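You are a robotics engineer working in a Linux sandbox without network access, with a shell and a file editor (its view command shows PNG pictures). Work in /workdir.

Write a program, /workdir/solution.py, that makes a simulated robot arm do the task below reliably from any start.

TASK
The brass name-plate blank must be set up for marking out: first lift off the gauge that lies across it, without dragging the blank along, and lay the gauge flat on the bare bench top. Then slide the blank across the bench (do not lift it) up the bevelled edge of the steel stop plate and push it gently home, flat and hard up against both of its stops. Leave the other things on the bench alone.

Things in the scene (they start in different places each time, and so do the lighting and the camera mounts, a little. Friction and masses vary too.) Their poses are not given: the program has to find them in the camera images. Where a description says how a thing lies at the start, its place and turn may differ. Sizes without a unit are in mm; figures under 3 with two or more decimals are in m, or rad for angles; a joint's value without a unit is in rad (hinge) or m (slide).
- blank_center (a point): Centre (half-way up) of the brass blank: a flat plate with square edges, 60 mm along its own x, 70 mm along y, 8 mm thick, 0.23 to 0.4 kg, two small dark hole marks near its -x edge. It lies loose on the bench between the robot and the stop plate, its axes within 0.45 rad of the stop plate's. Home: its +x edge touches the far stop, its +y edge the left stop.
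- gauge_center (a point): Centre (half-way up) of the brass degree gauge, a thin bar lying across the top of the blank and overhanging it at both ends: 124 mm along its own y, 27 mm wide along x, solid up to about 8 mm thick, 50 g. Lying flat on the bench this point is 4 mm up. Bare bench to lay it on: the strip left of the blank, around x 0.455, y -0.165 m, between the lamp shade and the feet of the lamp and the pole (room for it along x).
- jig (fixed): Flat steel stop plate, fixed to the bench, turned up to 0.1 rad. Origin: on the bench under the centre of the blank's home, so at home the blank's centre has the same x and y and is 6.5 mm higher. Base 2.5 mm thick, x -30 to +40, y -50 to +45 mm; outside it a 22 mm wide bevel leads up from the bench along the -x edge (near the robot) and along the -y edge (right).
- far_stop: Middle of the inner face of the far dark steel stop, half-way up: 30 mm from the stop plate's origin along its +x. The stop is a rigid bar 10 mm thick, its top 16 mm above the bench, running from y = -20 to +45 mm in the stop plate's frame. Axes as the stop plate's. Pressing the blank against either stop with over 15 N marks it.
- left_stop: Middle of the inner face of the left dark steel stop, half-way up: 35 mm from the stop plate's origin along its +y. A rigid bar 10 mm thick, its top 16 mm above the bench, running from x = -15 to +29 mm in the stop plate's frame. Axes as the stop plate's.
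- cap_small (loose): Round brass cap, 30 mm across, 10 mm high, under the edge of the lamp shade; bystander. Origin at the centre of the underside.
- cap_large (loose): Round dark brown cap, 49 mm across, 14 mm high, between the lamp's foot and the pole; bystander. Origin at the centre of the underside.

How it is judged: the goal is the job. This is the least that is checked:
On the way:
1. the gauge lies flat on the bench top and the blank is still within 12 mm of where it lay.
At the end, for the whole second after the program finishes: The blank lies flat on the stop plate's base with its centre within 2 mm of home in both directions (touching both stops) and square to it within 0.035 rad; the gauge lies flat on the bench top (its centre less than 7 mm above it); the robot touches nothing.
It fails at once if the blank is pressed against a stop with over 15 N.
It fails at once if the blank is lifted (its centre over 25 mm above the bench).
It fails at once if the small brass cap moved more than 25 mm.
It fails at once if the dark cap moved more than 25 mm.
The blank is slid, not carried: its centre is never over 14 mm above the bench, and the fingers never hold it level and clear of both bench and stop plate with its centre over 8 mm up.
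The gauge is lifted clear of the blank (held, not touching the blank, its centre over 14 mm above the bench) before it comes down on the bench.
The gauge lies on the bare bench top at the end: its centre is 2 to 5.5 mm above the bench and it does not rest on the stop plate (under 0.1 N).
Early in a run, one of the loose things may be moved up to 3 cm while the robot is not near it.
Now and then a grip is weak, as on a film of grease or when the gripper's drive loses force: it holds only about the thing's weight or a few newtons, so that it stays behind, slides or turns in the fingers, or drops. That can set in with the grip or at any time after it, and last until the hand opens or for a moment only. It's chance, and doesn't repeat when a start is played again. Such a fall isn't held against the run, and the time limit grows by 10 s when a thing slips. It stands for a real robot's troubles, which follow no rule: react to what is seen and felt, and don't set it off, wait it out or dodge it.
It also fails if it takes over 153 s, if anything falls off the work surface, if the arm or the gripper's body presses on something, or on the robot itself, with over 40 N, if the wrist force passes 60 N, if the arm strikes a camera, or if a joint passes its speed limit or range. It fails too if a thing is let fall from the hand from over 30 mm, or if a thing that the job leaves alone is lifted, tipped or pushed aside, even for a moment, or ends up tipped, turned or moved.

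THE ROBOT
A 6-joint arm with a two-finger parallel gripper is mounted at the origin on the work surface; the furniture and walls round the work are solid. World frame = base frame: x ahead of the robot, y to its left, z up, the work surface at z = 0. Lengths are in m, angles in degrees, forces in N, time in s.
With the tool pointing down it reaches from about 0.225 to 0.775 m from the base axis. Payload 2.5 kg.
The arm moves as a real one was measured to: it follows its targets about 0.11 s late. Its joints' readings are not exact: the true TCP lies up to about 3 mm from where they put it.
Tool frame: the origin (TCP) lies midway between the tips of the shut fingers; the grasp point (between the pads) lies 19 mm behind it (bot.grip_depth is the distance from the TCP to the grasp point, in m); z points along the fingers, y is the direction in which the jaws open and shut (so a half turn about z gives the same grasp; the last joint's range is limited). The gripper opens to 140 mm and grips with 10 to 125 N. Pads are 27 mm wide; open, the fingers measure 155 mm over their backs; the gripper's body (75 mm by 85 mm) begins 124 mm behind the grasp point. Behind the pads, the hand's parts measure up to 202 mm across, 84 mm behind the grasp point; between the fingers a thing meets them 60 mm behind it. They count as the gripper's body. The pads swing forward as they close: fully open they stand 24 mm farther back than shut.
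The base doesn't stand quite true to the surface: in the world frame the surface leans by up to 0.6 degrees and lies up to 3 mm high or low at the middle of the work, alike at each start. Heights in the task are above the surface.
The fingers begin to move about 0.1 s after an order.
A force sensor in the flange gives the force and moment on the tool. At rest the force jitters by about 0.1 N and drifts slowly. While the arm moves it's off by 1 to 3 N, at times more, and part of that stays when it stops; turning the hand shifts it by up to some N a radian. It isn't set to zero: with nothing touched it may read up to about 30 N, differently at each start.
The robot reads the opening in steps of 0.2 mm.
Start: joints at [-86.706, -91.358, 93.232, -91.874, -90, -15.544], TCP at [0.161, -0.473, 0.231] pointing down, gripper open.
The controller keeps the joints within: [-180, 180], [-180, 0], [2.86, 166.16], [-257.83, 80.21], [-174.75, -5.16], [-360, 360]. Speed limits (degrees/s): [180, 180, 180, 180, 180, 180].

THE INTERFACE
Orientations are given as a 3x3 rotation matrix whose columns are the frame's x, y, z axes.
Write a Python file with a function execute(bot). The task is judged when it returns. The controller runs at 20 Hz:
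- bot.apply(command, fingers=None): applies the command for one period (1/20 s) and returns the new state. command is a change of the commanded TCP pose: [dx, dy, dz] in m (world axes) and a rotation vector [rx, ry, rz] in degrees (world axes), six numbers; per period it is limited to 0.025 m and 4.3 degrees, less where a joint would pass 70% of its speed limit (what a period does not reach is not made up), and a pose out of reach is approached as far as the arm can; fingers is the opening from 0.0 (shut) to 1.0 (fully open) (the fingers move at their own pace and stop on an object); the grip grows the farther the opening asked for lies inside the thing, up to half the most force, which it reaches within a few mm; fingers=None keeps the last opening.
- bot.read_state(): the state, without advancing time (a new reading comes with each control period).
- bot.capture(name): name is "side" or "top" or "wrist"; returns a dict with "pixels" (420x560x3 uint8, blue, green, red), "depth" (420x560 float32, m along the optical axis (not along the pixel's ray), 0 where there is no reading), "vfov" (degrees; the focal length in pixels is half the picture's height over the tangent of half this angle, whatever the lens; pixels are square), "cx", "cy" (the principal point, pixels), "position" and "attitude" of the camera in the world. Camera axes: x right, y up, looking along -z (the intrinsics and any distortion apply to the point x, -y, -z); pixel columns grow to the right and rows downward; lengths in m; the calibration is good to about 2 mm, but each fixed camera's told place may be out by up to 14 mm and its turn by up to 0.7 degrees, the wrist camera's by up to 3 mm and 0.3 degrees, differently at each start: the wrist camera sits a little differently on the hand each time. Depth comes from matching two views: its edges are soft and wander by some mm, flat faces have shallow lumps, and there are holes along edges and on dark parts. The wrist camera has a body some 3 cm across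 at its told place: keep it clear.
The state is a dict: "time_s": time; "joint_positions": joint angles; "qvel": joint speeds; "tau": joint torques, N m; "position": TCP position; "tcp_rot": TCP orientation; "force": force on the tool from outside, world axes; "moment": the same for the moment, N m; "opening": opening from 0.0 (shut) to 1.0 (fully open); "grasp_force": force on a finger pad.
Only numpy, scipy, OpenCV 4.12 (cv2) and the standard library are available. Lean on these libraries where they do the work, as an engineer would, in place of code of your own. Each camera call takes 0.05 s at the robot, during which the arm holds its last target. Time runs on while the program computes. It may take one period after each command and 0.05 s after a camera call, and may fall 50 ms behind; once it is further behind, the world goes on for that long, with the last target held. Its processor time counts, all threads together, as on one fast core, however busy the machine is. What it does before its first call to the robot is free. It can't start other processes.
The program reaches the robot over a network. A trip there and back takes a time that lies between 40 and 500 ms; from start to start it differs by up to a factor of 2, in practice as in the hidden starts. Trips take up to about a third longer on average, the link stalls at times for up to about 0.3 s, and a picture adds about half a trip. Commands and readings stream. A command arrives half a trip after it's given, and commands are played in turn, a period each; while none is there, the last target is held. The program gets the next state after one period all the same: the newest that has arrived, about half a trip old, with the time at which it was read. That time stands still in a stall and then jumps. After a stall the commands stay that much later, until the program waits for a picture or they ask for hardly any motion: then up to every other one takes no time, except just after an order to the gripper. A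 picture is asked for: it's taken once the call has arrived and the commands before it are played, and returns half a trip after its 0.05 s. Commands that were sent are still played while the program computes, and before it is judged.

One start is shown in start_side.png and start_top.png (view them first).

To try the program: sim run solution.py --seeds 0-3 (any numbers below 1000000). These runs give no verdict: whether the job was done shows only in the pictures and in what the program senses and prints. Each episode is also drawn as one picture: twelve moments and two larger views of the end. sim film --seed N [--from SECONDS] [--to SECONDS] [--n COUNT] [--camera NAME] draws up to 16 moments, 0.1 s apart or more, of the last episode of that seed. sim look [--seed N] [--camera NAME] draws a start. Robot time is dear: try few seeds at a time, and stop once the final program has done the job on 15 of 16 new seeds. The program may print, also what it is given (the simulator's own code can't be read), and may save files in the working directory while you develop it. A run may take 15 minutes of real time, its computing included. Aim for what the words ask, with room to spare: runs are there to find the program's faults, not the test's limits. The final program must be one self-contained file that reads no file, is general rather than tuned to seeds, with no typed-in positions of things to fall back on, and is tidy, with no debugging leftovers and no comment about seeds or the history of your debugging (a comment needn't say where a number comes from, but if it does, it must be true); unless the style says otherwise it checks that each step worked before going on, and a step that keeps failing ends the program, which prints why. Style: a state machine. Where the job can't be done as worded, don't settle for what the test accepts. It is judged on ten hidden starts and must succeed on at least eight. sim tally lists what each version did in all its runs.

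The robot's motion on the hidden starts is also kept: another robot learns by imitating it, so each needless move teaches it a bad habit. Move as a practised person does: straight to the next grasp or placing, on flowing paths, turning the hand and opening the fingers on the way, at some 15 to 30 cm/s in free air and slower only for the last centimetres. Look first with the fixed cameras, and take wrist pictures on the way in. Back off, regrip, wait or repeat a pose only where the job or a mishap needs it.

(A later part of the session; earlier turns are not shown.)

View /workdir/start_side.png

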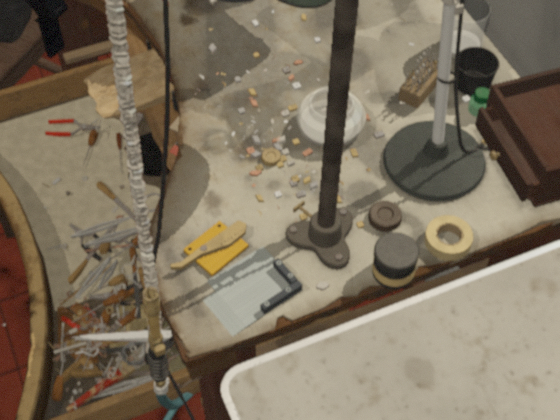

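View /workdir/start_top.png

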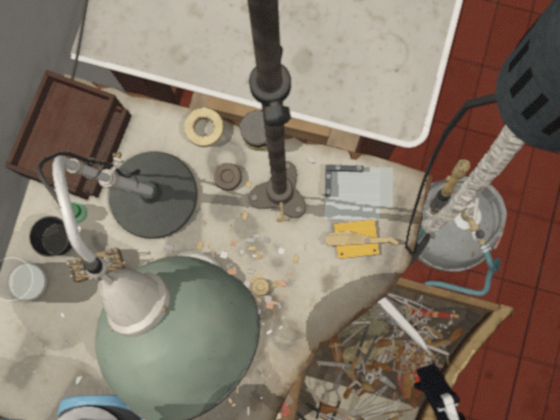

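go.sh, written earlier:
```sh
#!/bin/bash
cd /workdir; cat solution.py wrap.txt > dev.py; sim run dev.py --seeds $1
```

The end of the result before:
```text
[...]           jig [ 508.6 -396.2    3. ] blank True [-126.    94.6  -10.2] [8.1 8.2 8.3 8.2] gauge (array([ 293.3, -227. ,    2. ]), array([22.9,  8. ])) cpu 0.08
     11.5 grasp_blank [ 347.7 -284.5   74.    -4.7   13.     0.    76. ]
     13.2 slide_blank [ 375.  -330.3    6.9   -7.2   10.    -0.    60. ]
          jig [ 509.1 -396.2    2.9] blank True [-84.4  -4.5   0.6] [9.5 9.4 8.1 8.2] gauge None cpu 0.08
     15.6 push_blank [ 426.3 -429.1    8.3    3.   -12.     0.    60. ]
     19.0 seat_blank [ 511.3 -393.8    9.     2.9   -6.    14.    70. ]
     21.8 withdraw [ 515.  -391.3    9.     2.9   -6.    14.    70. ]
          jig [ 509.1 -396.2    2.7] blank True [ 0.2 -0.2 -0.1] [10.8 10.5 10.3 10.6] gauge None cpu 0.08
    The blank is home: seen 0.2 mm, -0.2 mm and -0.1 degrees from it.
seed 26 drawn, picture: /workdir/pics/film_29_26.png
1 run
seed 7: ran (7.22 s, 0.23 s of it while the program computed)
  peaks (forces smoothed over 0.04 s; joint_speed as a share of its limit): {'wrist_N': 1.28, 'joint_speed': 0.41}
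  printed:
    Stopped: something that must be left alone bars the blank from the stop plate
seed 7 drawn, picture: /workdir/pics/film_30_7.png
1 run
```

```bash
cd /workdir; sim run solution.py --seeds 2000-2007 | grep -vE "printed" | sed 's/(forces.*limit)//'
```

```text
seed 2000: ran (21.82 s, 0.59 s of it while the program computed)
  peaks : {'wrist_N': 9.19, 'joint_speed': 0.41}
    The blank is home: seen 0.3 mm, 0.3 mm and 0.7 degrees from it.
seed 2001: ran (24.49 s, 0.58 s of it while the program computed)
  peaks : {'wrist_N': 12.92, 'joint_speed': 0.39}
    The blank is home: seen -0.2 mm, 0.6 mm and -0.1 degrees from it.
seed 2002: ran (25.19 s, 0.62 s of it while the program computed)
  peaks : {'wrist_N': 9.06, 'joint_speed': 0.48}
    The blank is home: seen 0.2 mm, 0.3 mm and 0.4 degrees from it.
seed 2003: ran (26.39 s, 0.62 s of it while the program computed)
  peaks : {'wrist_N': 15.06, 'joint_speed': 0.43}
    The blank is home: seen -0.4 mm, -0.0 mm and 0.3 degrees from it.
seed 2004: ran (22.77 s, 0.58 s of it while the program computed)
  peaks : {'wrist_N': 9.24, 'joint_speed': 0.4}
    The blank is home: seen -0.1 mm, -0.1 mm and 0.2 degrees from it.
seed 2005: ran (25.6 s, 0.64 s of it while the program computed)
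  peaks : {'wrist_N': 7.7, 'joint_speed': 0.39}
    The blank is home: seen -0.2 mm, -0.3 mm and 0.2 degrees from it.
seed 2006: ran (22.47 s, 0.66 s of it while the program computed)
  peaks : {'wrist_N': 7.52, 'joint_speed': 0.46}
    The blank is home: seen -0.9 mm, 0.2 mm and -0.3 degrees from it.
seed 2007: ran (24.44 s, 0.61 s of it while the program computed)
  peaks : {'wrist_N': 8.04, 'joint_speed': 0.4}
    The blank is home: seen -0.5 mm, 0.2 mm and -0.7 degrees from it.
seed 2000 drawn, picture: /workdir/pics/film_38_2000.png
seed 2001 drawn, picture: /workdir/pics/film_38_2001.png
seed 2002 drawn, picture: /workdir/pics/film_38_2002.png
seed 2003 drawn, picture: /workdir/pics/film_38_2003.png
seed 2004 drawn, picture: /workdir/pics/film_38_2004.png
seed 2005 drawn, picture: /workdir/pics/film_38_2005.png
seed 2006 drawn, picture: /workdir/pics/film_38_2006.png
seed 2007 drawn, picture: /workdir/pics/film_38_2007.png
8 run
```

```bash
cd /workdir; sim run solution.py --seeds 2008-2015 | grep -vE "printed|drawn" | sed 's/(forces.*limit)//'; python - <<'E'
import cv2,numpy as np,glob
ims=[]
for s in range(2000,2016):
    im=cv2.imread(glob.glob('pics/film_*_%d.png'%s)[0])
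    a=cv2.resize(im[0:225,0:300][60:215,40:230],None,fx=1.25,fy=1.25);b=cv2.resize(im[450:675,900:1200][60:215,40:230],None,fx=1.25,fy=1.25)
    w=cv2.resize(im[675:1035,0:480],(a.shape[1]*2,356));t=np.vstack([np.hstack([a,b]),w[:290]]);cv2.putText(t,str(s),(2,16),0,.6,(0,0,255),2);ims.append(t)
cv2.imwrite('a.png',np.vstack([np.hstack(ims[i:i+4]) for i in (0,4)]));cv2.imwrite('b.png',np.vstack([np.hstack(ims[i:i+4]) for i in (8,12)]))
E
```

View /workdir/a.png

View /workdir/b.png

```text
seed 2008: ran (25.85 s, 0.57 s of it while the program computed)
  peaks : {'wrist_N': 14.11, 'joint_speed': 0.41}
    The blank is home: seen -0.2 mm, -0.2 mm and -0.5 degrees from it.
seed 2009: ran (24.0 s, 0.63 s of it while the program computed)
  peaks : {'wrist_N': 40.06, 'joint_speed': 0.45}
    The blank is home: seen 0.1 mm, -0.2 mm and -0.5 degrees from it.
seed 2010: ran (21.71 s, 0.64 s of it while the program computed)
  peaks : {'wrist_N': 8.45, 'joint_speed': 0.41}
    The blank is home: seen -0.8 mm, -0.3 mm and -0.3 degrees from it.
seed 2011: ran (24.93 s, 0.6 s of it while the program computed)
  peaks : {'wrist_N': 9.02, 'joint_speed': 0.42}
    The blank is home: seen -0.2 mm, -0.1 mm and -0.7 degrees from it.
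seed 2012: ran (25.22 s, 0.62 s of it while the program computed)
  peaks : {'wrist_N': 12.31, 'joint_speed': 0.43}
    The blank is home: seen -0.6 mm, 0.2 mm and -1.3 degrees from it.
seed 2013: ran (44.42 s, 1.3 s of it while the program computed)
  peaks : {'wrist_N': 16.13, 'joint_speed': 0.43}
    9.8 s: the gauge slipped out of the fingers
    18.7 s: the gauge slipped out of the fingers
    The blank is home: seen 0.2 mm, -0.0 mm and 0.5 degrees from it.
seed 2014: ran (25.82 s, 0.63 s of it while the program computed)
  peaks : {'wrist_N': 8.26, 'joint_speed': 0.41}
    The blank is home: seen -0.3 mm, 0.1 mm and 0.0 degrees from it.
seed 2015: ran (24.08 s, 0.6 s of it while the program computed)
  peaks : {'wrist_N': 11.37, 'joint_speed': 0.42}
    The blank is home: seen -0.1 mm, 0.5 mm and -1.0 degrees from it.
8 run
```

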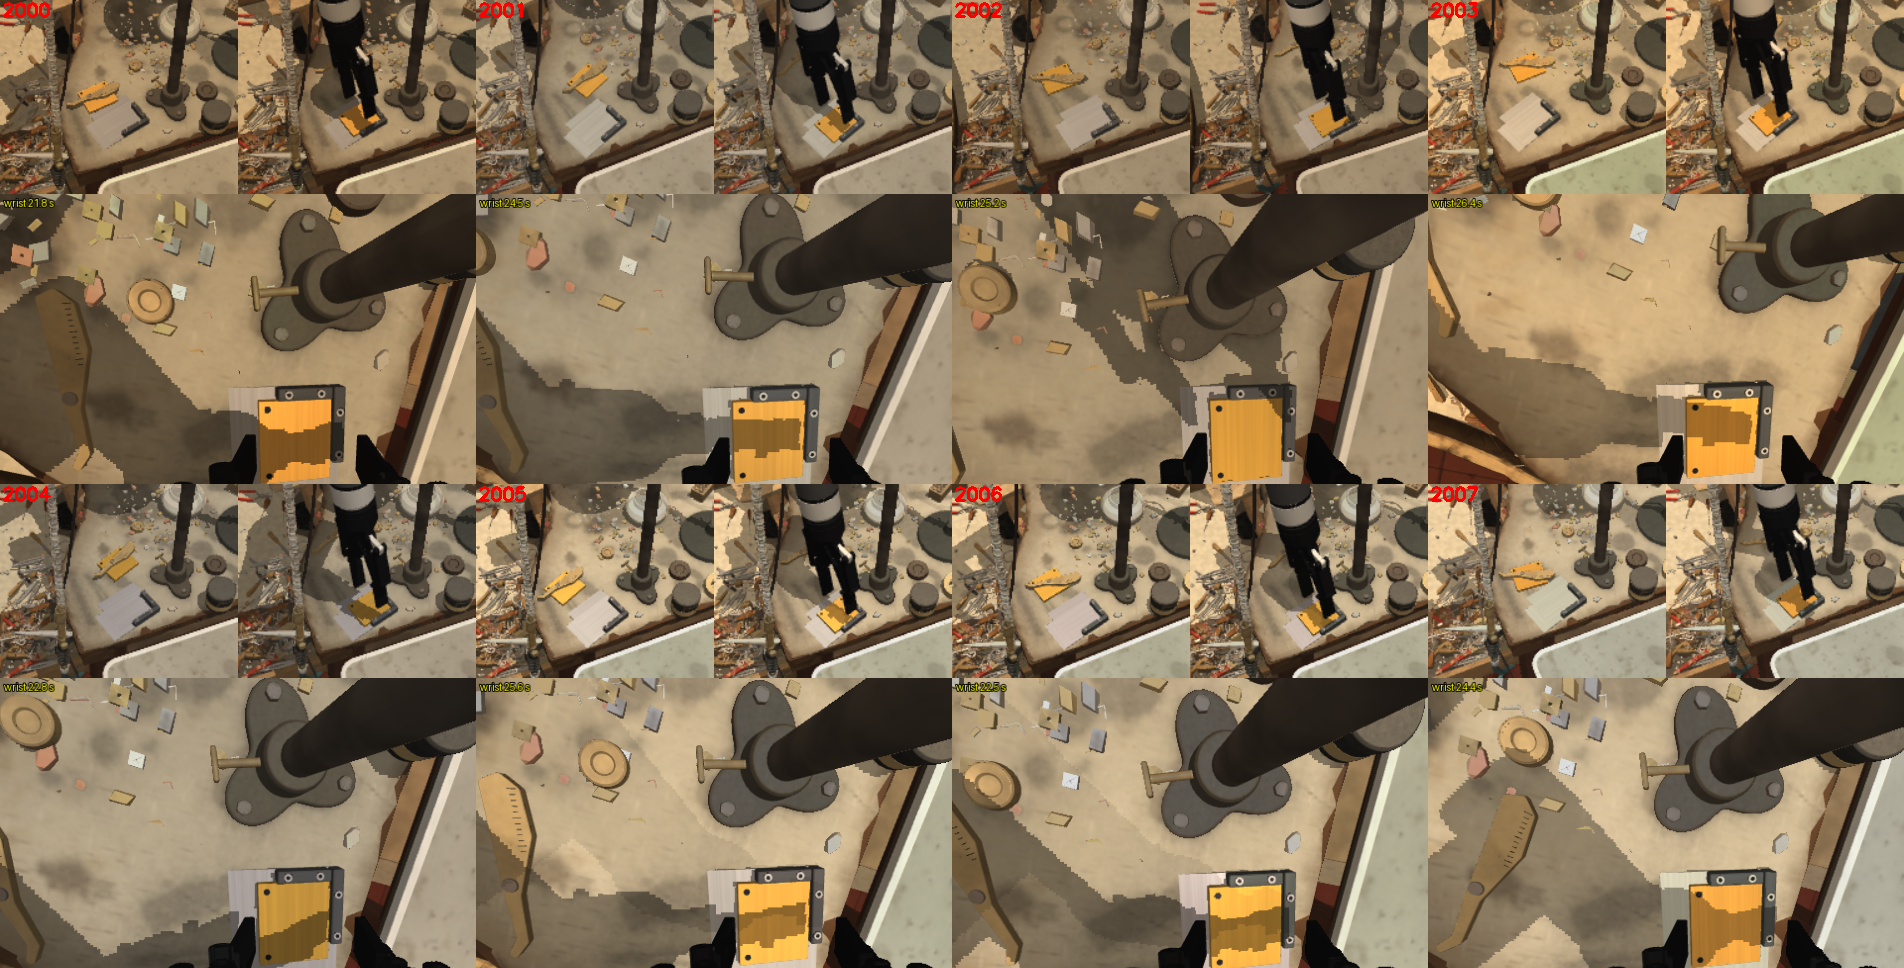

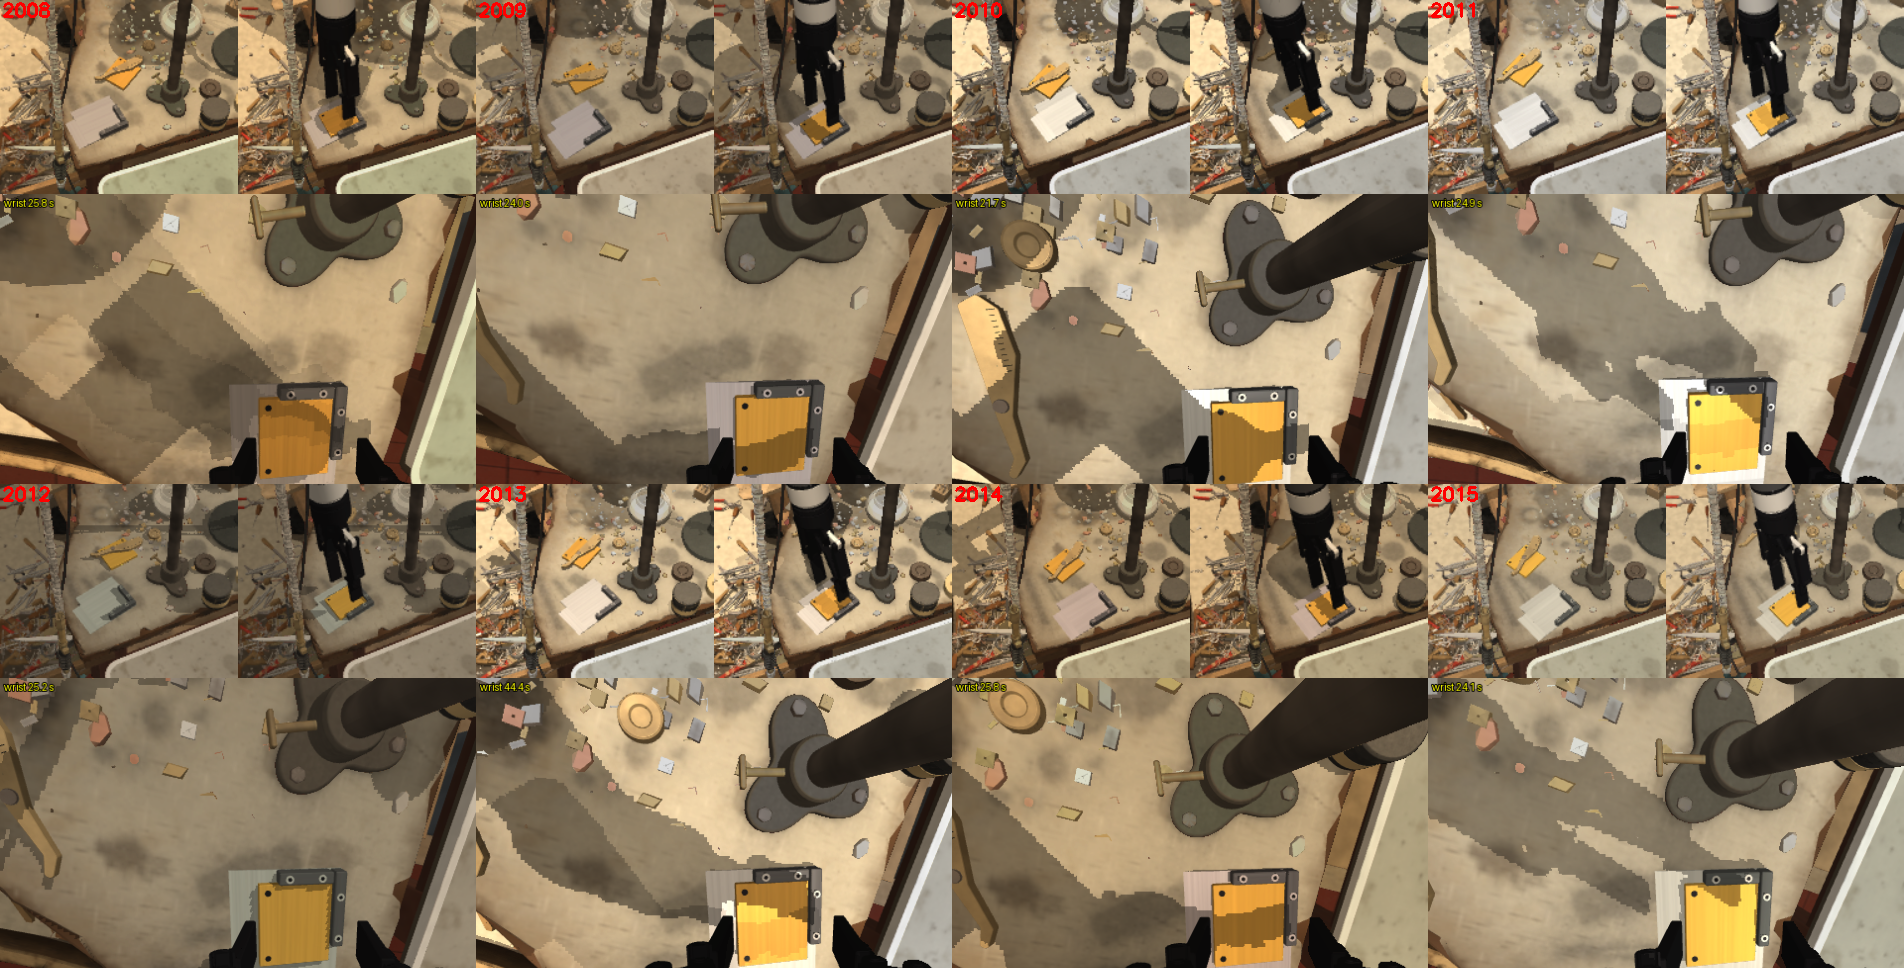

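```bash
cd /workdir && cat go.sh && cat tr.py && ./go.sh 2009 2>&1 | tail -30
```

```bash
cd /workdir && cat solution.py
```

```text
#!/bin/bash
cd /workdir; cat solution.py wrap.txt > dev.py; sim run dev.py --seeds $1
import pickle,sys,numpy as np
np.set_printoptions(precision=1,suppress=True,linewidth=200)
def load(n):
    f=open('data/%s.pkl'%n,'rb');o=[]
    while True:
        try:o.append(pickle.load(f))
        except Exception:return o
if __name__=='__main__':
    t0,t1=float(sys.argv[2]),float(sys.argv[3]);k=int(sys.argv[4]) if len(sys.argv)>4 else 1;f0=None;t=0;i=0
    for r in load(sys.argv[1]):
        if r[0]=='step':
            s=r[1];t=s['time_s'];i+=1
            if t0<=t<=t1 and i%k==0:
                if f0 is None:f0=s['force']
                print('%.2f'%t,r[2]*[1e3,1e3,1e3,1,1,1,1e3],'lag',(s['position']-r[4])*1e3,'ask %.1f open %.1f g %.1f'%(r[3]*140,s['opening']*140,s['grasp_force']),s['force']-f0)
        elif t0<=t<=t1:print(r[0],r[1])
seed 2009: ran (23.86 s, 0.61 s of it while the program computed)
  peaks (forces smoothed over 0.04 s; joint_speed as a share of its limit): {'wrist_N': 8.95, 'joint_speed': 0.45}
  printed:
      0.0 survey [ 161.5 -473.2  255.  -161.2   -0.     0.   139.9]
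    log r259224
          jig [ 527.9 -409.9   -0.7] blank True [-105.6   70.3   -6.6] [8.1 8.9 9.2 8.4] gauge (array([ 429. , -335.3,  -22.7]), array([21.7, 15.9])) cpu 0.09
      3.6 reach_gauge [ 305.4 -380.   120.   -60.    25.     0.    50. ]
          jig [ 528.4 -409.9   -0.6] blank True [-103.9   70.2   -6.4] [8.3 8.6 8.7 8.4] gauge (array([ 431.5, -336.2,  -23.1]), array([21.8, 15.9])) cpu 0.08
      5.6 grasp_gauge [ 428.9 -335.5   59.8  -22.7   10.    -0.    45.7]
      7.2 carry_gauge [ 431.5 -336.2   14.4  -23.1   10.    -0.    21.8]
          jig [ 528.4 -409.9   -0.6] blank False [-103.9   70.2   -6.4] [8.3 8.6 8.7 8.4] gauge False cpu 0.09
      9.0 lay_gauge [ 335.5 -304.2   33.9   15.    14.     0.    21.8]
          jig [ 528.4 -409.6   -0.9] blank True [-103.9   69.7   -5.6] [8.3 8.2 8.1 8.2] gauge None cpu 0.07
     11.8 grasp_blank [ 393.8 -326.6   74.5    0.7    4.     0.    76. ]
     13.4 slide_blank [ 425.5 -338.3    7.5   -6.4    5.     0.    60. ]
          jig [ 528.6 -409.6   -0.8] blank True [-84.4  -5.    0. ] [11.4 11.4  8.1  8.1] gauge (array([ 337.9, -316.5,   13.6]), array([20. ,  8.1])) cpu 0.08
     15.5 push_blank [ 444.3 -414.8    8.3   -0.9  -11.     0.    60. ]
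     18.2 seat_blank [ 531.  -406.9    9.4   -0.8   -9.    14.    70. ]
     20.7 withdraw [ 534.2 -404.8    9.4   -0.8   -9.    14.    70. ]
          jig [ 528.7 -409.8   -0.6] blank True [-0.4 -0.5 -0.8] [10.5 10.5 10.7 10.7] gauge None cpu 0.07
    The blank is home: seen -0.4 mm, -0.5 mm and -0.8 degrees from it.
seed 2009 drawn, picture: /workdir/pics/film_47_2009.png
1 run
```

```text
"""Set the brass blank up for marking out: lift the gauge off, lay it down, slide the blank home.

The work lies in a narrow gap between a lamp, a pole and a hanging shaft.  The hand therefore works
with its jaws along the blank's x axis and its camera to the left, and leans sideways by as much as
keeps the wrist in that gap.

A hand state is [x, y, z, yaw, lean, back, gap]: x and y of the point between the finger tips, z of
the lowest corner of the tips, the heading of the jaw axis, the lean of the wrist to the right and
backwards, and the gap between the pads.  A flat pose is [x, y, yaw].  Units: m, degrees, N.
"""
import itertools

import cv2
import numpy as np
from scipy import ndimage
from scipy.interpolate import BSpline
from scipy.optimize import least_squares
from scipy.spatial.transform import Rotation

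X, Y, Z, YAW, LEAN, BACK, GAP = range(7)
PERIOD = 0.05
TIME_LIMIT = 140.0
MAX_VISITS = 5


def box(x0, x1, y0, y1):
    return np.array([(x0, y0), (x1, y0), (x1, y1), (x0, y1)])


# The parts, each in its own frame; outlines run counter-clockwise.
BLANK = box(-0.030, 0.030, -0.035, 0.035)
BLANK_LENGTH, THICKNESS, BASE_HEIGHT, BEVEL_WIDTH = 0.060, 0.008, 0.0025, 0.022
STOPS = np.array([(0.030, -0.020), (0.040, -0.020), (0.040, 0.045),
                  (-0.015, 0.045), (-0.015, 0.035), (0.030, 0.035)])
PLATE = box(-0.052, 0.040, -0.072, 0.045)
BEVEL_STEPS = [((-0.048, 0.045), (-0.015, 0.045)), ((-0.048, -0.050), (-0.030, -0.050))]
LANE_ENTRY = np.array([-0.084, -0.0065])   # blank centre at the bevel's foot, just right of its home line

# The gripper.
STROKE, PAD_HALF_WIDTH, PAD_THICKNESS = 0.140, 0.0135, 0.0075
OPEN_FOR_BLANK = BLANK_LENGTH + 0.012
JAWS_ALONG_X = np.array([[0.0, 1, 0], [1, 0, 0], [0, 0, -1]])

# Keep-out capsules (end, end, radius) round the cell's fixed furniture, surveyed with the cameras.
FURNITURE = [
    ((0.288, -0.122, 0.321), (0.288, -0.122, 0.322), 0.105),   # bench lamp
    ((0.330, -0.065, 0.420), (0.360, -0.040, 0.500), 0.040),
    ((0.539, -0.246, 0.000), (0.550, -0.242, 0.750), 0.014),   # pole, its collar and clamp screw
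    ((0.539, -0.246, 0.000), (0.539, -0.246, 0.030), 0.026),
    ((0.530, -0.250, 0.033), (0.490, -0.250, 0.033), 0.011),
    ((0.480, -0.500, 0.000), (0.455, -0.472, 0.220), 0.011),   # hanging shaft
    ((0.455, -0.472, 0.220), (0.432, -0.432, 0.750), 0.011),
    ((0.436, -0.476, 0.000), (0.441, -0.450, 0.100), 0.004),   # its cable
    ((0.441, -0.450, 0.100), (0.455, -0.439, 0.200), 0.004),
    ((0.455, -0.439, 0.200), (0.482, -0.426, 0.400), 0.004),
    ((0.482, -0.426, 0.400), (0.492, -0.405, 0.650), 0.004),
]
GATE_Y = -0.38   # the middle of the way in between lamp and shaft
WANTED_CLEARANCE, LEAST_CLEARANCE = 0.018, 0.002


class Failure(Exception):
    """The job cannot go on."""


# ---------------------------------------------------------------- geometry

def unit(v):
    return v / np.linalg.norm(v, axis=-1, keepdims=True)


def turn(points, yaw):
    c, s = np.cos(np.radians(yaw)), np.sin(np.radians(yaw))
    x, y = np.moveaxis(np.asarray(points, float), -1, 0)
    return np.stack([c * x - s * y, s * x + c * y], axis=-1)


def to_world(pose, points):
    """Points of a flat pose's frame in the world; a stack of poses gives a stack of point sets."""
    pose = np.asarray(pose)
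    if pose.ndim > 1:
        pose = pose[..., None, :]
    return pose[..., :2] + turn(points, pose[..., 2])


def to_local(pose, points):
    return turn(np.asarray(points) - pose[:2], -pose[2])


def relative(frame, pose):
    return np.r_[to_local(frame, pose[:2]), pose[2] - frame[2]]


def rim(outline, per_side=12):
    """Points along a polygon's sides."""
    return np.linspace(outline, np.roll(outline, -1, axis=0), per_side, endpoint=False).reshape(-1, 2)


def finger_prints(gap):
    """Points round the two finger tips, seen from above, in the hand's flat frame."""
    front = rim(box(gap / 2, gap / 2 + PAD_THICKNESS, -PAD_HALF_WIDTH, PAD_HALF_WIDTH), 4)
    return np.vstack([front, -front])


def tip_setback(gap):
    """How far the tips stand behind the TCP: they swing on links 0.1 m long."""
    return 0.1 * (np.sqrt(1 - 0.05 ** 2) - np.sqrt(1 - (gap / 0.2 - 0.05) ** 2))


def tcp_poses(hands):
    """TCP positions and orientations for hand states."""
    x, y, z, yaw, lean, back, gap = np.atleast_2d(hands).T
    rot = Rotation.from_euler('ZXY', np.column_stack([yaw, lean, -back]), degrees=True).as_matrix() @ JAWS_ALONG_X
    corner = PAD_HALF_WIDTH * abs(rot[:, 2, 0]) + (gap / 2 + PAD_THICKNESS) * abs(rot[:, 2, 1])
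    return np.column_stack([x, y, z + corner]) + tip_setback(gap)[:, None] * rot[:, :, 2], rot


def hand_state(position, rot, gap):
    """The inverse of tcp_poses."""
    yaw, lean, forward = Rotation.from_matrix(rot @ JAWS_ALONG_X.T).as_euler('ZXY', degrees=True)
    hand = np.array([0, 0, 0, yaw, lean, -forward, gap])
    hand[:3] = position - tcp_poses(hand)[0][0]
    return hand


def robot_balls(hands):
    """Centres and radii of balls that cover the forearm, wrist, camera and gripper (a UR5e's sizes)."""
    position, rot = tcp_poses(hands)
    x, y, z = np.moveaxis(rot, -1, 0)
    gap = hands[:, GAP, None]
    tips, wrist = position - tip_setback(gap) * z, position - 0.3434 * z
    base = np.arctan2(wrist[:, 1], wrist[:, 0]) - np.arcsin(np.minimum(0.134 / np.hypot(*wrist[:, :2].T), 1))
    left = np.column_stack([-np.sin(base), np.cos(base), np.zeros_like(base)])
    axis5 = unit(np.cross(z, left))
    bend = wrist - 0.0997 * axis5
    fore = bend - 0.134 * left
    shoulder = np.array([0, 0, 0.1625])
    span, out = np.linalg.norm(fore - shoulder, axis=1, keepdims=True), unit(fore - shoulder)
    along = (0.425 ** 2 - 0.3922 ** 2 + span ** 2) / (2 * span)
    elbow = shoulder + along * out + np.sqrt(np.maximum(0.425 ** 2 - along ** 2, 0)) * np.cross(out, left)
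    camera = position + 0.082 * x - 0.0065 * y - 0.223 * z
    links = [(position - 0.178 * z, wrist - 0.02 * z, 0.043, 9), (wrist, bend - 0.02 * axis5, 0.043, 6),
             (bend, fore - 0.015 * left, 0.043, 6), (fore, elbow, 0.045, 10), (camera, camera - 0.025 * x, 0.02, 2)]
    for side, edge in itertools.product((-y, y), (-0.009 * x, 0.009 * x)):
        pad = tips + (gap / 2 + 0.004) * side + edge
        links += [(pad - 0.006 * z, pad - 0.065 * z, 0.006, 4),
                  (pad + 0.016 * side - 0.082 * z, position + 0.054 * side + edge - 0.165 * z, 0.012, 6)]
    centres = np.concatenate([np.linspace(a, b, count, axis=1) for a, b, _, count in links], axis=1)
    return centres, np.concatenate([[radius] * count for _, _, radius, count in links])


class KeepOut:
    """Distance from the robot to the furniture, and the leans that keep it."""
    LOW, STEP, SHAPE = np.array([0.0, -0.65, -0.02]), 0.005, (150, 140, 140)

    def __init__(self):
        points = self.LOW + self.STEP * np.moveaxis(np.indices(self.SHAPE), 0, -1)
        self.field = np.full(self.SHAPE, np.inf)
        for start, end, radius in FURNITURE:
            axis, offset = np.subtract(end, start), points - start
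            along = np.clip(offset @ axis / (axis @ axis), 0, 1)
            self.field = np.minimum(self.field, np.linalg.norm(offset - along[..., None] * axis, axis=-1) - radius)

    def clearance(self, hands, extra_leans=(0.0,)):
        """A row for each hand state, a column for each lean added to it."""
        trial = np.repeat(np.atleast_2d(hands), len(extra_leans), axis=0)
        trial[:, LEAN] += np.resize(extra_leans, len(trial))
        centres, radii = robot_balls(trial)
        index = np.moveaxis((centres - self.LOW) / self.STEP, -1, 0)
        distance = ndimage.map_coordinates(self.field, index, order=1, mode='nearest')
        return (distance - radii).min(axis=1).reshape(-1, len(extra_leans))

    def leaned(self, hands):
        """The hand states, each leaned just enough for a good clearance, and those clearances."""
        hands, leans = np.array(hands, ndmin=2), np.arange(-36.0, 37.0)
        table = self.clearance(hands, leans)
        best = np.argmax(np.minimum(table, WANTED_CLEARANCE) - 0.0005 * abs(leans), axis=1)
        hands[:, LEAN] += leans[best]
        return hands, table[np.arange(len(hands)), best]

    def threaded(self, path):
        """The path, steered clear by a smooth extra lean and, if need be, a sideways bow where it is in the air."""
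        stride = len(path) // 20
        plain = self.clearance(path[::stride])[:, 0]
        good = min(WANTED_CLEARANCE, plain[0], plain[-1]) - 0.004
        if plain.min() >= good:
            return path
        leans = np.arange(-16.0, 17.0, 2.0)
        waves = np.sin(np.pi * np.outer([1, 2, 3], np.linspace(0, 1, len(path))))
        mixes = np.array(list(itertools.product(range(-10, 11), range(-4, 5), range(-2, 3))), float)
        extra = mixes @ waves[:, ::stride]
        aloft = np.clip((path[:, Z] - 0.025) / 0.03, 0, 1)
        best = plain.min(), path
        for bow in (0, 0.02, 0.04, -0.02) if aloft.any() else (0,):
            trial = path.copy()
            trial[:, Y] += bow * aloft * waves[0]
            table = self.clearance(trial[::stride], leans)
            clear = np.column_stack([np.interp(extra[:, k], leans, row) for k, row in enumerate(table)])
            shortfall = np.maximum(WANTED_CLEARANCE - clear, 0) * 1000
            mix = np.argmin((shortfall ** 3).mean(axis=1) + mixes ** 2 @ [1, 4, 9])
            trial[:, LEAN] += mixes[mix] @ waves
            if clear[mix].min() > best[0] + 0.001:
                best = clear[mix].min(), trial
            if best[0] >= min(good, 0.01):
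                break
        return best[1]


# ---------------------------------------------------------------- motion

def curve(points, count=121):
    """A smooth path from the first point to the last that rounds off the ones between."""
    points = np.asarray(points, float)
    degree = min(2, len(points) - 1)
    knots = np.r_[[0] * degree, np.linspace(0, 1, len(points) - degree + 1), [1] * degree]
    return BSpline(knots, points, degree)(np.linspace(0, 1, count))


def raised(hand, height):
    return hand + height * np.eye(7)[Z]


def shifted(hand, xy):
    return hand + np.r_[xy, np.zeros(5)]


class Arm:
    """Streams hand states to the robot."""
    TURN_RATE = 75.0
    LEAD = 0.0014   # arm and finger yield 1 mm to some 6.5 N, so this lead over the readings caps a push

    def __init__(self, bot, keep_out):
        self.bot, self.keep_out = bot, keep_out
        self.state = bot.read_state()
        self.position, self.rot = self.state['position'], self.state['tcp_rot']
        self.hand = hand_state(self.position, self.rot, self.state['opening'] * STROKE)
        self.squeeze = 0.0

    @property
    def opening(self):
        return self.state['opening'] * STROKE

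    @property
    def push_force(self):
        """Force on the one pad that pushes; the reading is the mean of both pads."""
        return 2 * self.state['grasp_force']

    def step(self, hand):
        (position,), (rot,) = tcp_poses(hand)
        command = np.r_[position - self.position, Rotation.from_matrix(rot @ self.rot.T).as_rotvec(degrees=True)]
        self.state = self.bot.apply(command, float(np.clip((hand[GAP] - self.squeeze) / STROKE, 0, 1)))
        self.position, self.rot, self.hand = position, rot, hand

    def hold(self, periods):
        for _ in range(periods):
            self.step(self.hand)

    def move(self, *points, speed=0.25, start_speed=0.25, end_speed=0.25, abort=None):
        """Flow past the points to the last one.  False if abort() cut the move short."""
        path = self.keep_out.threaded(curve([self.hand, *points]))
        position, rot = tcp_poses(path)
        length = np.linalg.norm(np.diff(position, axis=0), axis=1)
        angle = np.degrees(Rotation.from_matrix(rot[1:] @ rot[:-1].transpose(0, 2, 1)).magnitude())
        swing = np.linalg.norm(np.diff(position - 0.34 * rot[:, :, 2], axis=0), axis=1)
        gone = np.cumsum(length)
        limit = np.minimum(speed, np.minimum(start_speed + 5 * gone, end_speed + 5 * (gone[-1] - gone)))
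        needs = [length / limit, angle / self.TURN_RATE, swing / 0.3, abs(np.diff(path[:, GAP])) / 0.15]
        times = np.r_[0, np.cumsum(np.max(needs, axis=0) + 1e-5)]
        ease = np.hanning(9)[1:-1] / 4
        ticks = np.arange(2 - len(ease), times[-1] / PERIOD + len(ease)) * PERIOD
        hands = np.column_stack([np.convolve(np.interp(ticks, times, column), ease, 'valid') for column in path.T])
        if self.keep_out.clearance(hands).min() < LEAST_CLEARANCE:
            raise Failure('there is no way past the lamp, the pole and the hanging shaft')
        for hand in hands:
            self.step(hand)
            if abort and abort():
                return False
        return True

    def creep(self, direction, distance, until):
        """Feel along a level direction, never far ahead of the readings.  True once until() holds."""
        direction, start, origin, asked = unit(direction), self.hand, self.position, 0.0
        for _ in range(int(8 / PERIOD)):
            reached = (self.state['position'] - origin)[:2] @ direction
            if until():
                return True
            if reached > distance - self.LEAD / 2:
                break
            asked = max(asked, min(asked + 0.003 * PERIOD, reached + self.LEAD, distance))
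            self.step(shifted(start, asked * direction))
        return False

    def set_gap(self, gap, squeeze=0.0):
        """Order the fingers to a gap, with the TCP staying where it is."""
        self.hand, self.squeeze = hand_state(self.position, self.rot, gap), squeeze

    def grip(self, width, squeeze):
        """Close on a thing of that width.  True if the pads have it."""
        self.set_gap(width, squeeze)
        for _ in range(int(1.5 / PERIOD)):
            self.hold(1)
            if self.state['grasp_force'] > 6 and self.opening < width + 0.003:
                return True
        return False

    def is_empty(self):
        """The fingers have reached the opening asked for, so nothing is between them."""
        return self.state['grasp_force'] < 0.5 and self.opening < self.hand[GAP] - self.squeeze + 0.0003

    def picture(self):
        self.hold(2)
        shot = self.bot.capture('wrist')
        self.state = self.bot.read_state()
        return shot


# ---------------------------------------------------------------- vision

def point_cloud(shot, depth):
    rows, columns = np.indices(depth.shape, np.float32)
    focal = depth.shape[0] / 2 / np.tan(np.radians(shot['vfov']) / 2)
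    rays = np.dstack([(columns - shot['cx']) / focal, (shot['cy'] - rows) / focal, -np.ones_like(rows)])
    return (rays * depth[..., None]) @ shot['attitude'].T + shot['position']


def square(size):
    return np.ones((size, size), np.uint8)


def grown(mask, size):
    return cv2.dilate(mask.astype(np.uint8), square(size)) > 0


def without_specks(mask, size):
    return cv2.morphologyEx(mask.astype(np.uint8), cv2.MORPH_OPEN, square(size)) > 0
< truncated lines 336-624 >
...rt(np.where(room > 0.007, cost, np.inf))[:np.sum(room > 0.007)]
    for batch in np.array_split(order[:240], 10):
        ways = np.linspace(grasp[[X, Y, YAW]], poses[batch], 6)[1:]
        batch = batch[to_tall(to_world(ways, shape)).min(axis=(0, 2)) > 0.004]
        if len(batch) == 0:
            continue
        hands, clear = keep_out.leaned([[x, y, scene.bench(np.array([x, y])) + 0.0012, yaw, grasp[LEAN], 0,
                                         gauge.width + 0.012] for x, y, yaw in poses[batch]])
        total = np.where(clear > 0.012, cost[batch] + 0.002 * abs(hands[:, LEAN] - grasp[LEAN]), np.inf)
        if np.isfinite(total.min()):
            return np.r_[hands[np.argmin(total), :GAP], grasp[GAP]]
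    raise Failure('there is no bare bench within reach for the gauge')


# ---------------------------------------------------------------- the state machine

class Job:
    """Each state is a method that does one step, checks it, and returns the next state."""

    def __init__(self, bot):
        self.bot, self.keep_out = bot, KeepOut()
        self.arm = Arm(bot, self.keep_out)
        self.shift = self.scene = self.overview = self.gauge = None
        self.grasp = self.spot = self.route = None
        self.grip_side = 0.0   # of the fingers from the blank's middle
        self.tip_rise = 0.0    # of the finger tips over the held gauge's underside
        self.side_gap = 0.0    # seen between the blank and the left stop
        self.trouble = 'no trouble noted'

    def run(self):
        visits, state = {}, self.survey
        while state:
            name = state.__name__
            visits[name] = visits.get(name, 0) + 1
            if visits[name] > MAX_VISITS or self.arm.state['time_s'] > TIME_LIMIT:
                raise Failure(f'giving up at {name}: {self.trouble}')
            state = state()

    # Helpers.

    def note(self, trouble):
        self.trouble = trouble
        print(f"{self.arm.state['time_s']:.1f} s: {trouble}")

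    def look(self, holding=False):
        self.scene.update(View(self.arm.picture(), self.arm, self.shift, holding), holding)

    def hand_at(self, pose, height, gap, lean=0.0, back=0.0):
        """The hand over a flat pose, its tips that high above the bench, leaned clear of the furniture."""
        hand = [*pose[:2], self.scene.bench(pose[:2]) + height, pose[2], lean, back, gap]
        return self.keep_out.leaned(hand)[0][0]

    def slider_at(self, blank):
        """The hand shut on a blank at that pose.  A leaning pad reaches lower, so that its grip stays level."""
        pose = np.r_[to_world(blank, (0, self.grip_side)), blank[2]]
        hand = self.hand_at(pose, BASE_HEIGHT + 0.0009, BLANK_LENGTH)
        prints = to_local(self.scene.jig, to_world(pose, finger_prints(OPEN_FOR_BLANK)))
        over_bevel = np.clip(prints[:, 0].max() - PLATE[0, 0], 0, BEVEL_WIDTH) / BEVEL_WIDTH
        return raised(hand, -min(0.008 * abs(np.sin(np.radians(hand[LEAN]))), 0.0022 * (1 - over_bevel)))

    def pusher_at(self, pose, height, back, gap=0.070):
        """The hand with its rear pad against the near edge of a blank at that pose."""
        hand = self.hand_at(np.r_[to_world(pose, ((gap - BLANK_LENGTH) / 2, 0)), pose[2]], height, gap, back=back)
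        rear_tip = hand[:2] - gap / 2 * tcp_poses(hand)[1][0, :2, 1]
        hand[:2] += to_world(pose, (-BLANK_LENGTH / 2, 0)) - rear_tip
        return hand

    def on_jig(self, x, y):
        return np.r_[to_world(self.scene.jig, (x, y)), self.scene.jig[2]]

    def gauge_cells(self):
        gauge = self.scene.gauge or self.gauge
        return self.scene.mask_of([to_world(gauge.pose, gauge.outline)])

    def gauge_is_laid(self):
        """Flat on the bench and out of the blank's way, judged by as much of it as the fingers leave in view."""
        cells = self.gauge_cells()
        heights = self.scene.brass_heights[grown(cells, 3)]
        heights = heights[heights > 0.005]
        return (len(heights) * Scene.CELL ** 2 > 0.0005 and abs(np.percentile(heights, 90) - THICKNESS) < 0.0025
                and not (cells & reserved_for_blank(self.scene)).any())

    def choose_grasp(self):
        """Grip the gauge as near its middle as the fingers can reach down beside it."""
        scene = self.scene
        ground = np.where(scene.things(), scene.clutter, 0)
        ground[grown(scene.mask_of([to_world(scene.jig, PLATE)]), 3) & (ground == 0)] = BASE_HEIGHT
        ground[grown(scene.mask_of([to_world(scene.blank, BLANK)]), 3)] = THICKNESS
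        first, last = scene.gauge.outline[:, 1].min(), scene.gauge.outline[:, 1].max()
        places = sorted((along for along in np.arange(-8, 9) * 0.008 if first + 0.004 < along < last - 0.004), key=abs)
        for least_hold, along in itertools.product((0.005, 0.003), places):
            gauge = scene.gauge.gripped_at(along)
            prints = to_world(gauge.pose, np.vstack([finger_prints(gauge.width + extra) for extra in (0.008, 0.016)]))
            height = max(gauge.top - THICKNESS + 0.0018, ground[scene.cells(prints)].max() + 0.0012)
            grasp = self.hand_at(gauge.pose, height, gauge.width, lean=10.0)
            reachable = self.keep_out.clearance(self.opened(grasp, 0.016)).min() > 0.005
            if reachable and gauge.top - height > least_hold and gauge.width > 0.012:
                self.gauge, self.grasp, self.tip_rise = gauge, grasp, height - gauge.top + THICKNESS
                return
        raise Failure('there is no room for the fingers beside the gauge')

    def hover_over_spot(self):
        dip = abs(self.gauge.outline[:, 1]).max() * abs(np.sin(np.radians(self.spot[LEAN] - self.grasp[LEAN])))
        return raised(self.spot, 0.024 + dip)

    @staticmethod
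    def opened(hand, extra):
        """The same TCP pose with the fingers wider apart."""
        (position,), (rot,) = tcp_poses(hand)
        return hand_state(position, rot, hand[GAP] + extra)

    def let_go(self, extra):
        self.arm.set_gap(self.arm.hand[GAP] + extra)
        self.arm.hold(4)

    # States.

    def survey(self):
        """Find the work with the top camera, then take it all in with the wrist camera on the way there."""
        arm = self.arm
        blank = spot_blank(self.bot.capture('top'))
        self.shift = camera_shift(self.bot.capture('wrist'), arm.position, arm.rot)
        self.scene = Scene(blank)
        self.overview = self.hand_at(np.array([blank[0] - 0.10, GATE_Y, -60]), 0.12, 0.05, lean=25)
        arm.move(self.overview)
        self.look()
        return self.reach_gauge if self.scene.gauge else self.find_gauge

    def reach_gauge(self):
        """Come in over the gauge and take a close look, in case it has been moved."""
        arm, scene = self.arm, self.scene
        self.choose_grasp()
        near = self.keep_out.leaned(raised(self.opened(self.grasp, 0.024), 0.045))[0][0]
        arm.move(near)
        self.look()
        if scene.gauge is None:
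            self.note('the gauge is not where it was')
            return self.find_gauge
        self.choose_grasp()
        moved = np.linalg.norm(self.grasp[:2] - near[:2]) > 0.02
        return self.reach_gauge if moved else self.grasp_gauge

    def grasp_gauge(self):
        self.spot = plan_spot(self.scene, self.keep_out, self.gauge, self.grasp)
        astride = self.opened(self.grasp, 0.016)
        self.arm.move(raised(astride, 0.022), astride, end_speed=0.04)
        if self.arm.grip(self.gauge.width, 0.003):
            return self.carry_gauge
        self.note('the fingers did not close on the gauge')
        return self.find_gauge

    def carry_gauge(self):
        """Lift the gauge straight off the blank, carry it over its spot, and see that the spot is still free."""
        arm, scene, hover = self.arm, self.scene, self.hover_over_spot()
        lift = raised(arm.hand, max(hover[Z] - arm.hand[Z], 0.028))
        held = arm.move(raised(arm.hand, 0.015), lift, hover, start_speed=0.05, abort=arm.is_empty)
        if held:
            self.look(holding=True)
        if not held or arm.is_empty():
            self.note('the gauge slipped out of the fingers')
            return self.find_gauge
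        prints = to_world(self.spot[[X, Y, YAW]], np.vstack([rim(self.gauge.outline, 3), finger_prints(0.04)]))
        if scene.distance_to(scene.things() | reserved_for_blank(scene))(prints).min() < 0.004:
            self.note("the gauge's spot is no longer free")
            self.spot = plan_spot(scene, self.keep_out, self.gauge, np.r_[hover[:LEAN], self.grasp[LEAN:]])
            arm.move(self.hover_over_spot())
        return self.lay_gauge

    def lay_gauge(self):
        """Set the gauge down, low end first: it swivels flat between the pads.  Then head for the blank."""
        arm, scene = self.arm, self.scene
        self.spot[Z] = scene.bench(self.spot[:2]) + self.tip_rise - 0.0005
        arm.move(self.spot, speed=0.08, end_speed=0.025)
        self.gauge.pose = self.spot[[X, Y, YAW]]
        self.let_go(0.012)
        between = scene.blank + 0.35 * (self.gauge.pose - scene.blank)
        clear = raised(arm.hand, 0.022)
        arm.move(clear, raised(clear, 0.02), self.hand_at(between, 0.07, 0.076), start_speed=0.08)
        self.look()
        if self.gauge_is_laid():
            return self.grasp_blank
        self.note('the gauge is not seen lying flat and out of the way')
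        return self.reach_gauge if scene.gauge else self.find_gauge

    def find_gauge(self):
        """After a mishap: open, rise, and see where the gauge lies now."""
        arm, scene = self.arm, self.scene
        self.let_go(max(0.044 - arm.hand[GAP], 0))
        place = (arm.hand[:2] + (self.gauge.pose if self.gauge else scene.blank)[:2]) / 2 - (0.015, 0.03)
        arm.move(raised(arm.hand, 0.03), self.hand_at(np.r_[place, 0], 0.09, 0.076))
        self.look()
        if scene.gauge is None:
            arm.move(self.overview)
            self.look()
        if scene.gauge is None:
            raise Failure('the gauge is not to be seen')
        self.gauge = scene.gauge
        return self.grasp_blank if self.gauge_is_laid() else self.reach_gauge

    def grasp_blank(self):
        arm, scene = self.arm, self.scene
        self.gauge = scene.gauge or self.gauge
        if not scene.blank_seen:
            self.note('the blank is not to be seen')
            return self.find_blank
        self.route, self.grip_side = plan_route(scene, scene.things() | self.gauge_cells())
        astride = self.opened(self.slider_at(scene.blank), OPEN_FOR_BLANK - BLANK_LENGTH)
        arm.move(raised(astride, 0.045), raised(astride, 0.018), astride, end_speed=0.04)
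        if arm.grip(BLANK_LENGTH, 0.0017):
            return self.slide_blank
        self.note('the fingers did not close on the blank')
        return self.find_blank

    def find_blank(self):
        """After a mishap: open, rise, and see where the blank lies now."""
        arm, scene = self.arm, self.scene
        self.let_go(max(OPEN_FOR_BLANK - arm.hand[GAP], 0))
        arm.move(raised(arm.hand, 0.025), self.hand_at(scene.blank, 0.05, 0.076), start_speed=0.06)
        self.look()
        return self.grasp_blank

    def slide_blank(self):
        """Slide the gripped blank over the bench to the foot of the bevel, turning it square."""
        arm, scene = self.arm, self.scene
        arm.move(*map(self.slider_at, self.route[1:]), speed=0.09, start_speed=0.05, end_speed=0.05)
        self.look()
        x, y, yaw = relative(scene.jig, scene.blank)
        in_hand = relative(arm.hand[[X, Y, YAW]], scene.blank)
        if scene.blank_seen and -0.013 < y < -0.002 and abs(yaw) < 4 and abs(in_hand[0]) < 0.004:
            return self.push_blank
        self.note('the blank is not lined up with its home')
        return self.find_blank

    def push_blank(self):
        """Push the blank up the bevel with the rear pad, tipping the hand back to lift the other over the stop."""
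        arm, scene = self.arm, self.scene
        x, y, _ = relative(scene.jig, scene.blank)
        lane = -0.005   # keeps the blank's corner clear of the left stop's near end
        self.let_go(0.006)
        if self.grip_side:
            arm.move(self.pusher_at(self.on_jig(x - 0.003, y), 0.0034, 0, 0.066), speed=0.06)
        points = [self.pusher_at(self.on_jig(x, y), 0.0032, 0, 0.068),
                  self.pusher_at(self.on_jig(max(x + 0.008, -0.062), (y + lane) / 2), 0.0026, 3),
                  self.pusher_at(self.on_jig(-0.040, lane), 0.002, 9),
                  self.pusher_at(self.on_jig(-0.022, lane / 2), 0.0024, 14),
                  self.pusher_at(self.on_jig(-0.0016, 0.0014), 0.0034, 14)]
        if arm.move(*points, speed=0.05, start_speed=0.02, end_speed=0.008,
                    abort=lambda: arm.opening > BLANK_LENGTH + 0.003 and arm.push_force > 9):
            return self.seat_blank
        self.note('the blank caught on something')
        return self.withdraw

    def seat_blank(self):
        """Feel the blank up to the far stop, then let the pad's friction carry it along to the left one."""
        arm, yaw = self.arm, self.scene.jig[2]
        if arm.creep(turn((1, 0.3), yaw), 0.008, lambda: arm.push_force > 3):
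            arm.move(shifted(arm.hand, turn((0, self.side_gap + 0.0012), yaw)), speed=0.005)
        else:
            self.note('the far stop was not felt')
        return self.withdraw

    def withdraw(self):
        """Take the pad straight off the blank, rise, and see whether the blank is home."""
        arm, scene = self.arm, self.scene
        off = shifted(arm.hand, turn((-0.008, 0), scene.jig[2]))
        above = self.keep_out.leaned(raised(off, 0.035))[0][0]
        arm.move(off, raised(off, 0.008), above, start_speed=0.02)
        self.look()
        x, y, yaw = relative(scene.jig, scene.blank)
        flat = abs(scene.blank_tops - BASE_HEIGHT - THICKNESS).max() < 0.0015
        if scene.blank_seen and flat and max(abs(x), abs(y)) < 0.0013 and abs(yaw) < 1.7:
            print(f'The blank is home: seen {x * 1000:.1f} mm, {y * 1000:.1f} mm and {yaw:.1f} degrees from it.')
            return None
        self.note(f'the blank is seen {x * 1000:.1f} mm, {y * 1000:.1f} mm and {yaw:.1f} degrees from home')
        return self.grasp_blank if x < -0.02 else self.nudge_blank

    def nudge_blank(self):
        """Put the rear pad behind a blank that is nearly home."""
        scene = self.scene
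        x, y, yaw = relative(scene.jig, scene.blank)
        self.side_gap = max(-y - 0.0005, 0)
        behind = self.pusher_at(self.on_jig(x - 0.006, y), 0.0034, 14)
        touch = self.pusher_at(self.on_jig(-0.002 - 0.035 * abs(np.radians(yaw)), y), 0.0034, 14)
        self.arm.move(raised(behind, 0.015), behind, behind, touch, speed=0.1, end_speed=0.008)
        return self.seat_blank


def execute(bot):
    try:
        Job(bot).run()
    except Failure as failure:
        print(f'Stopped: {failure}')
```

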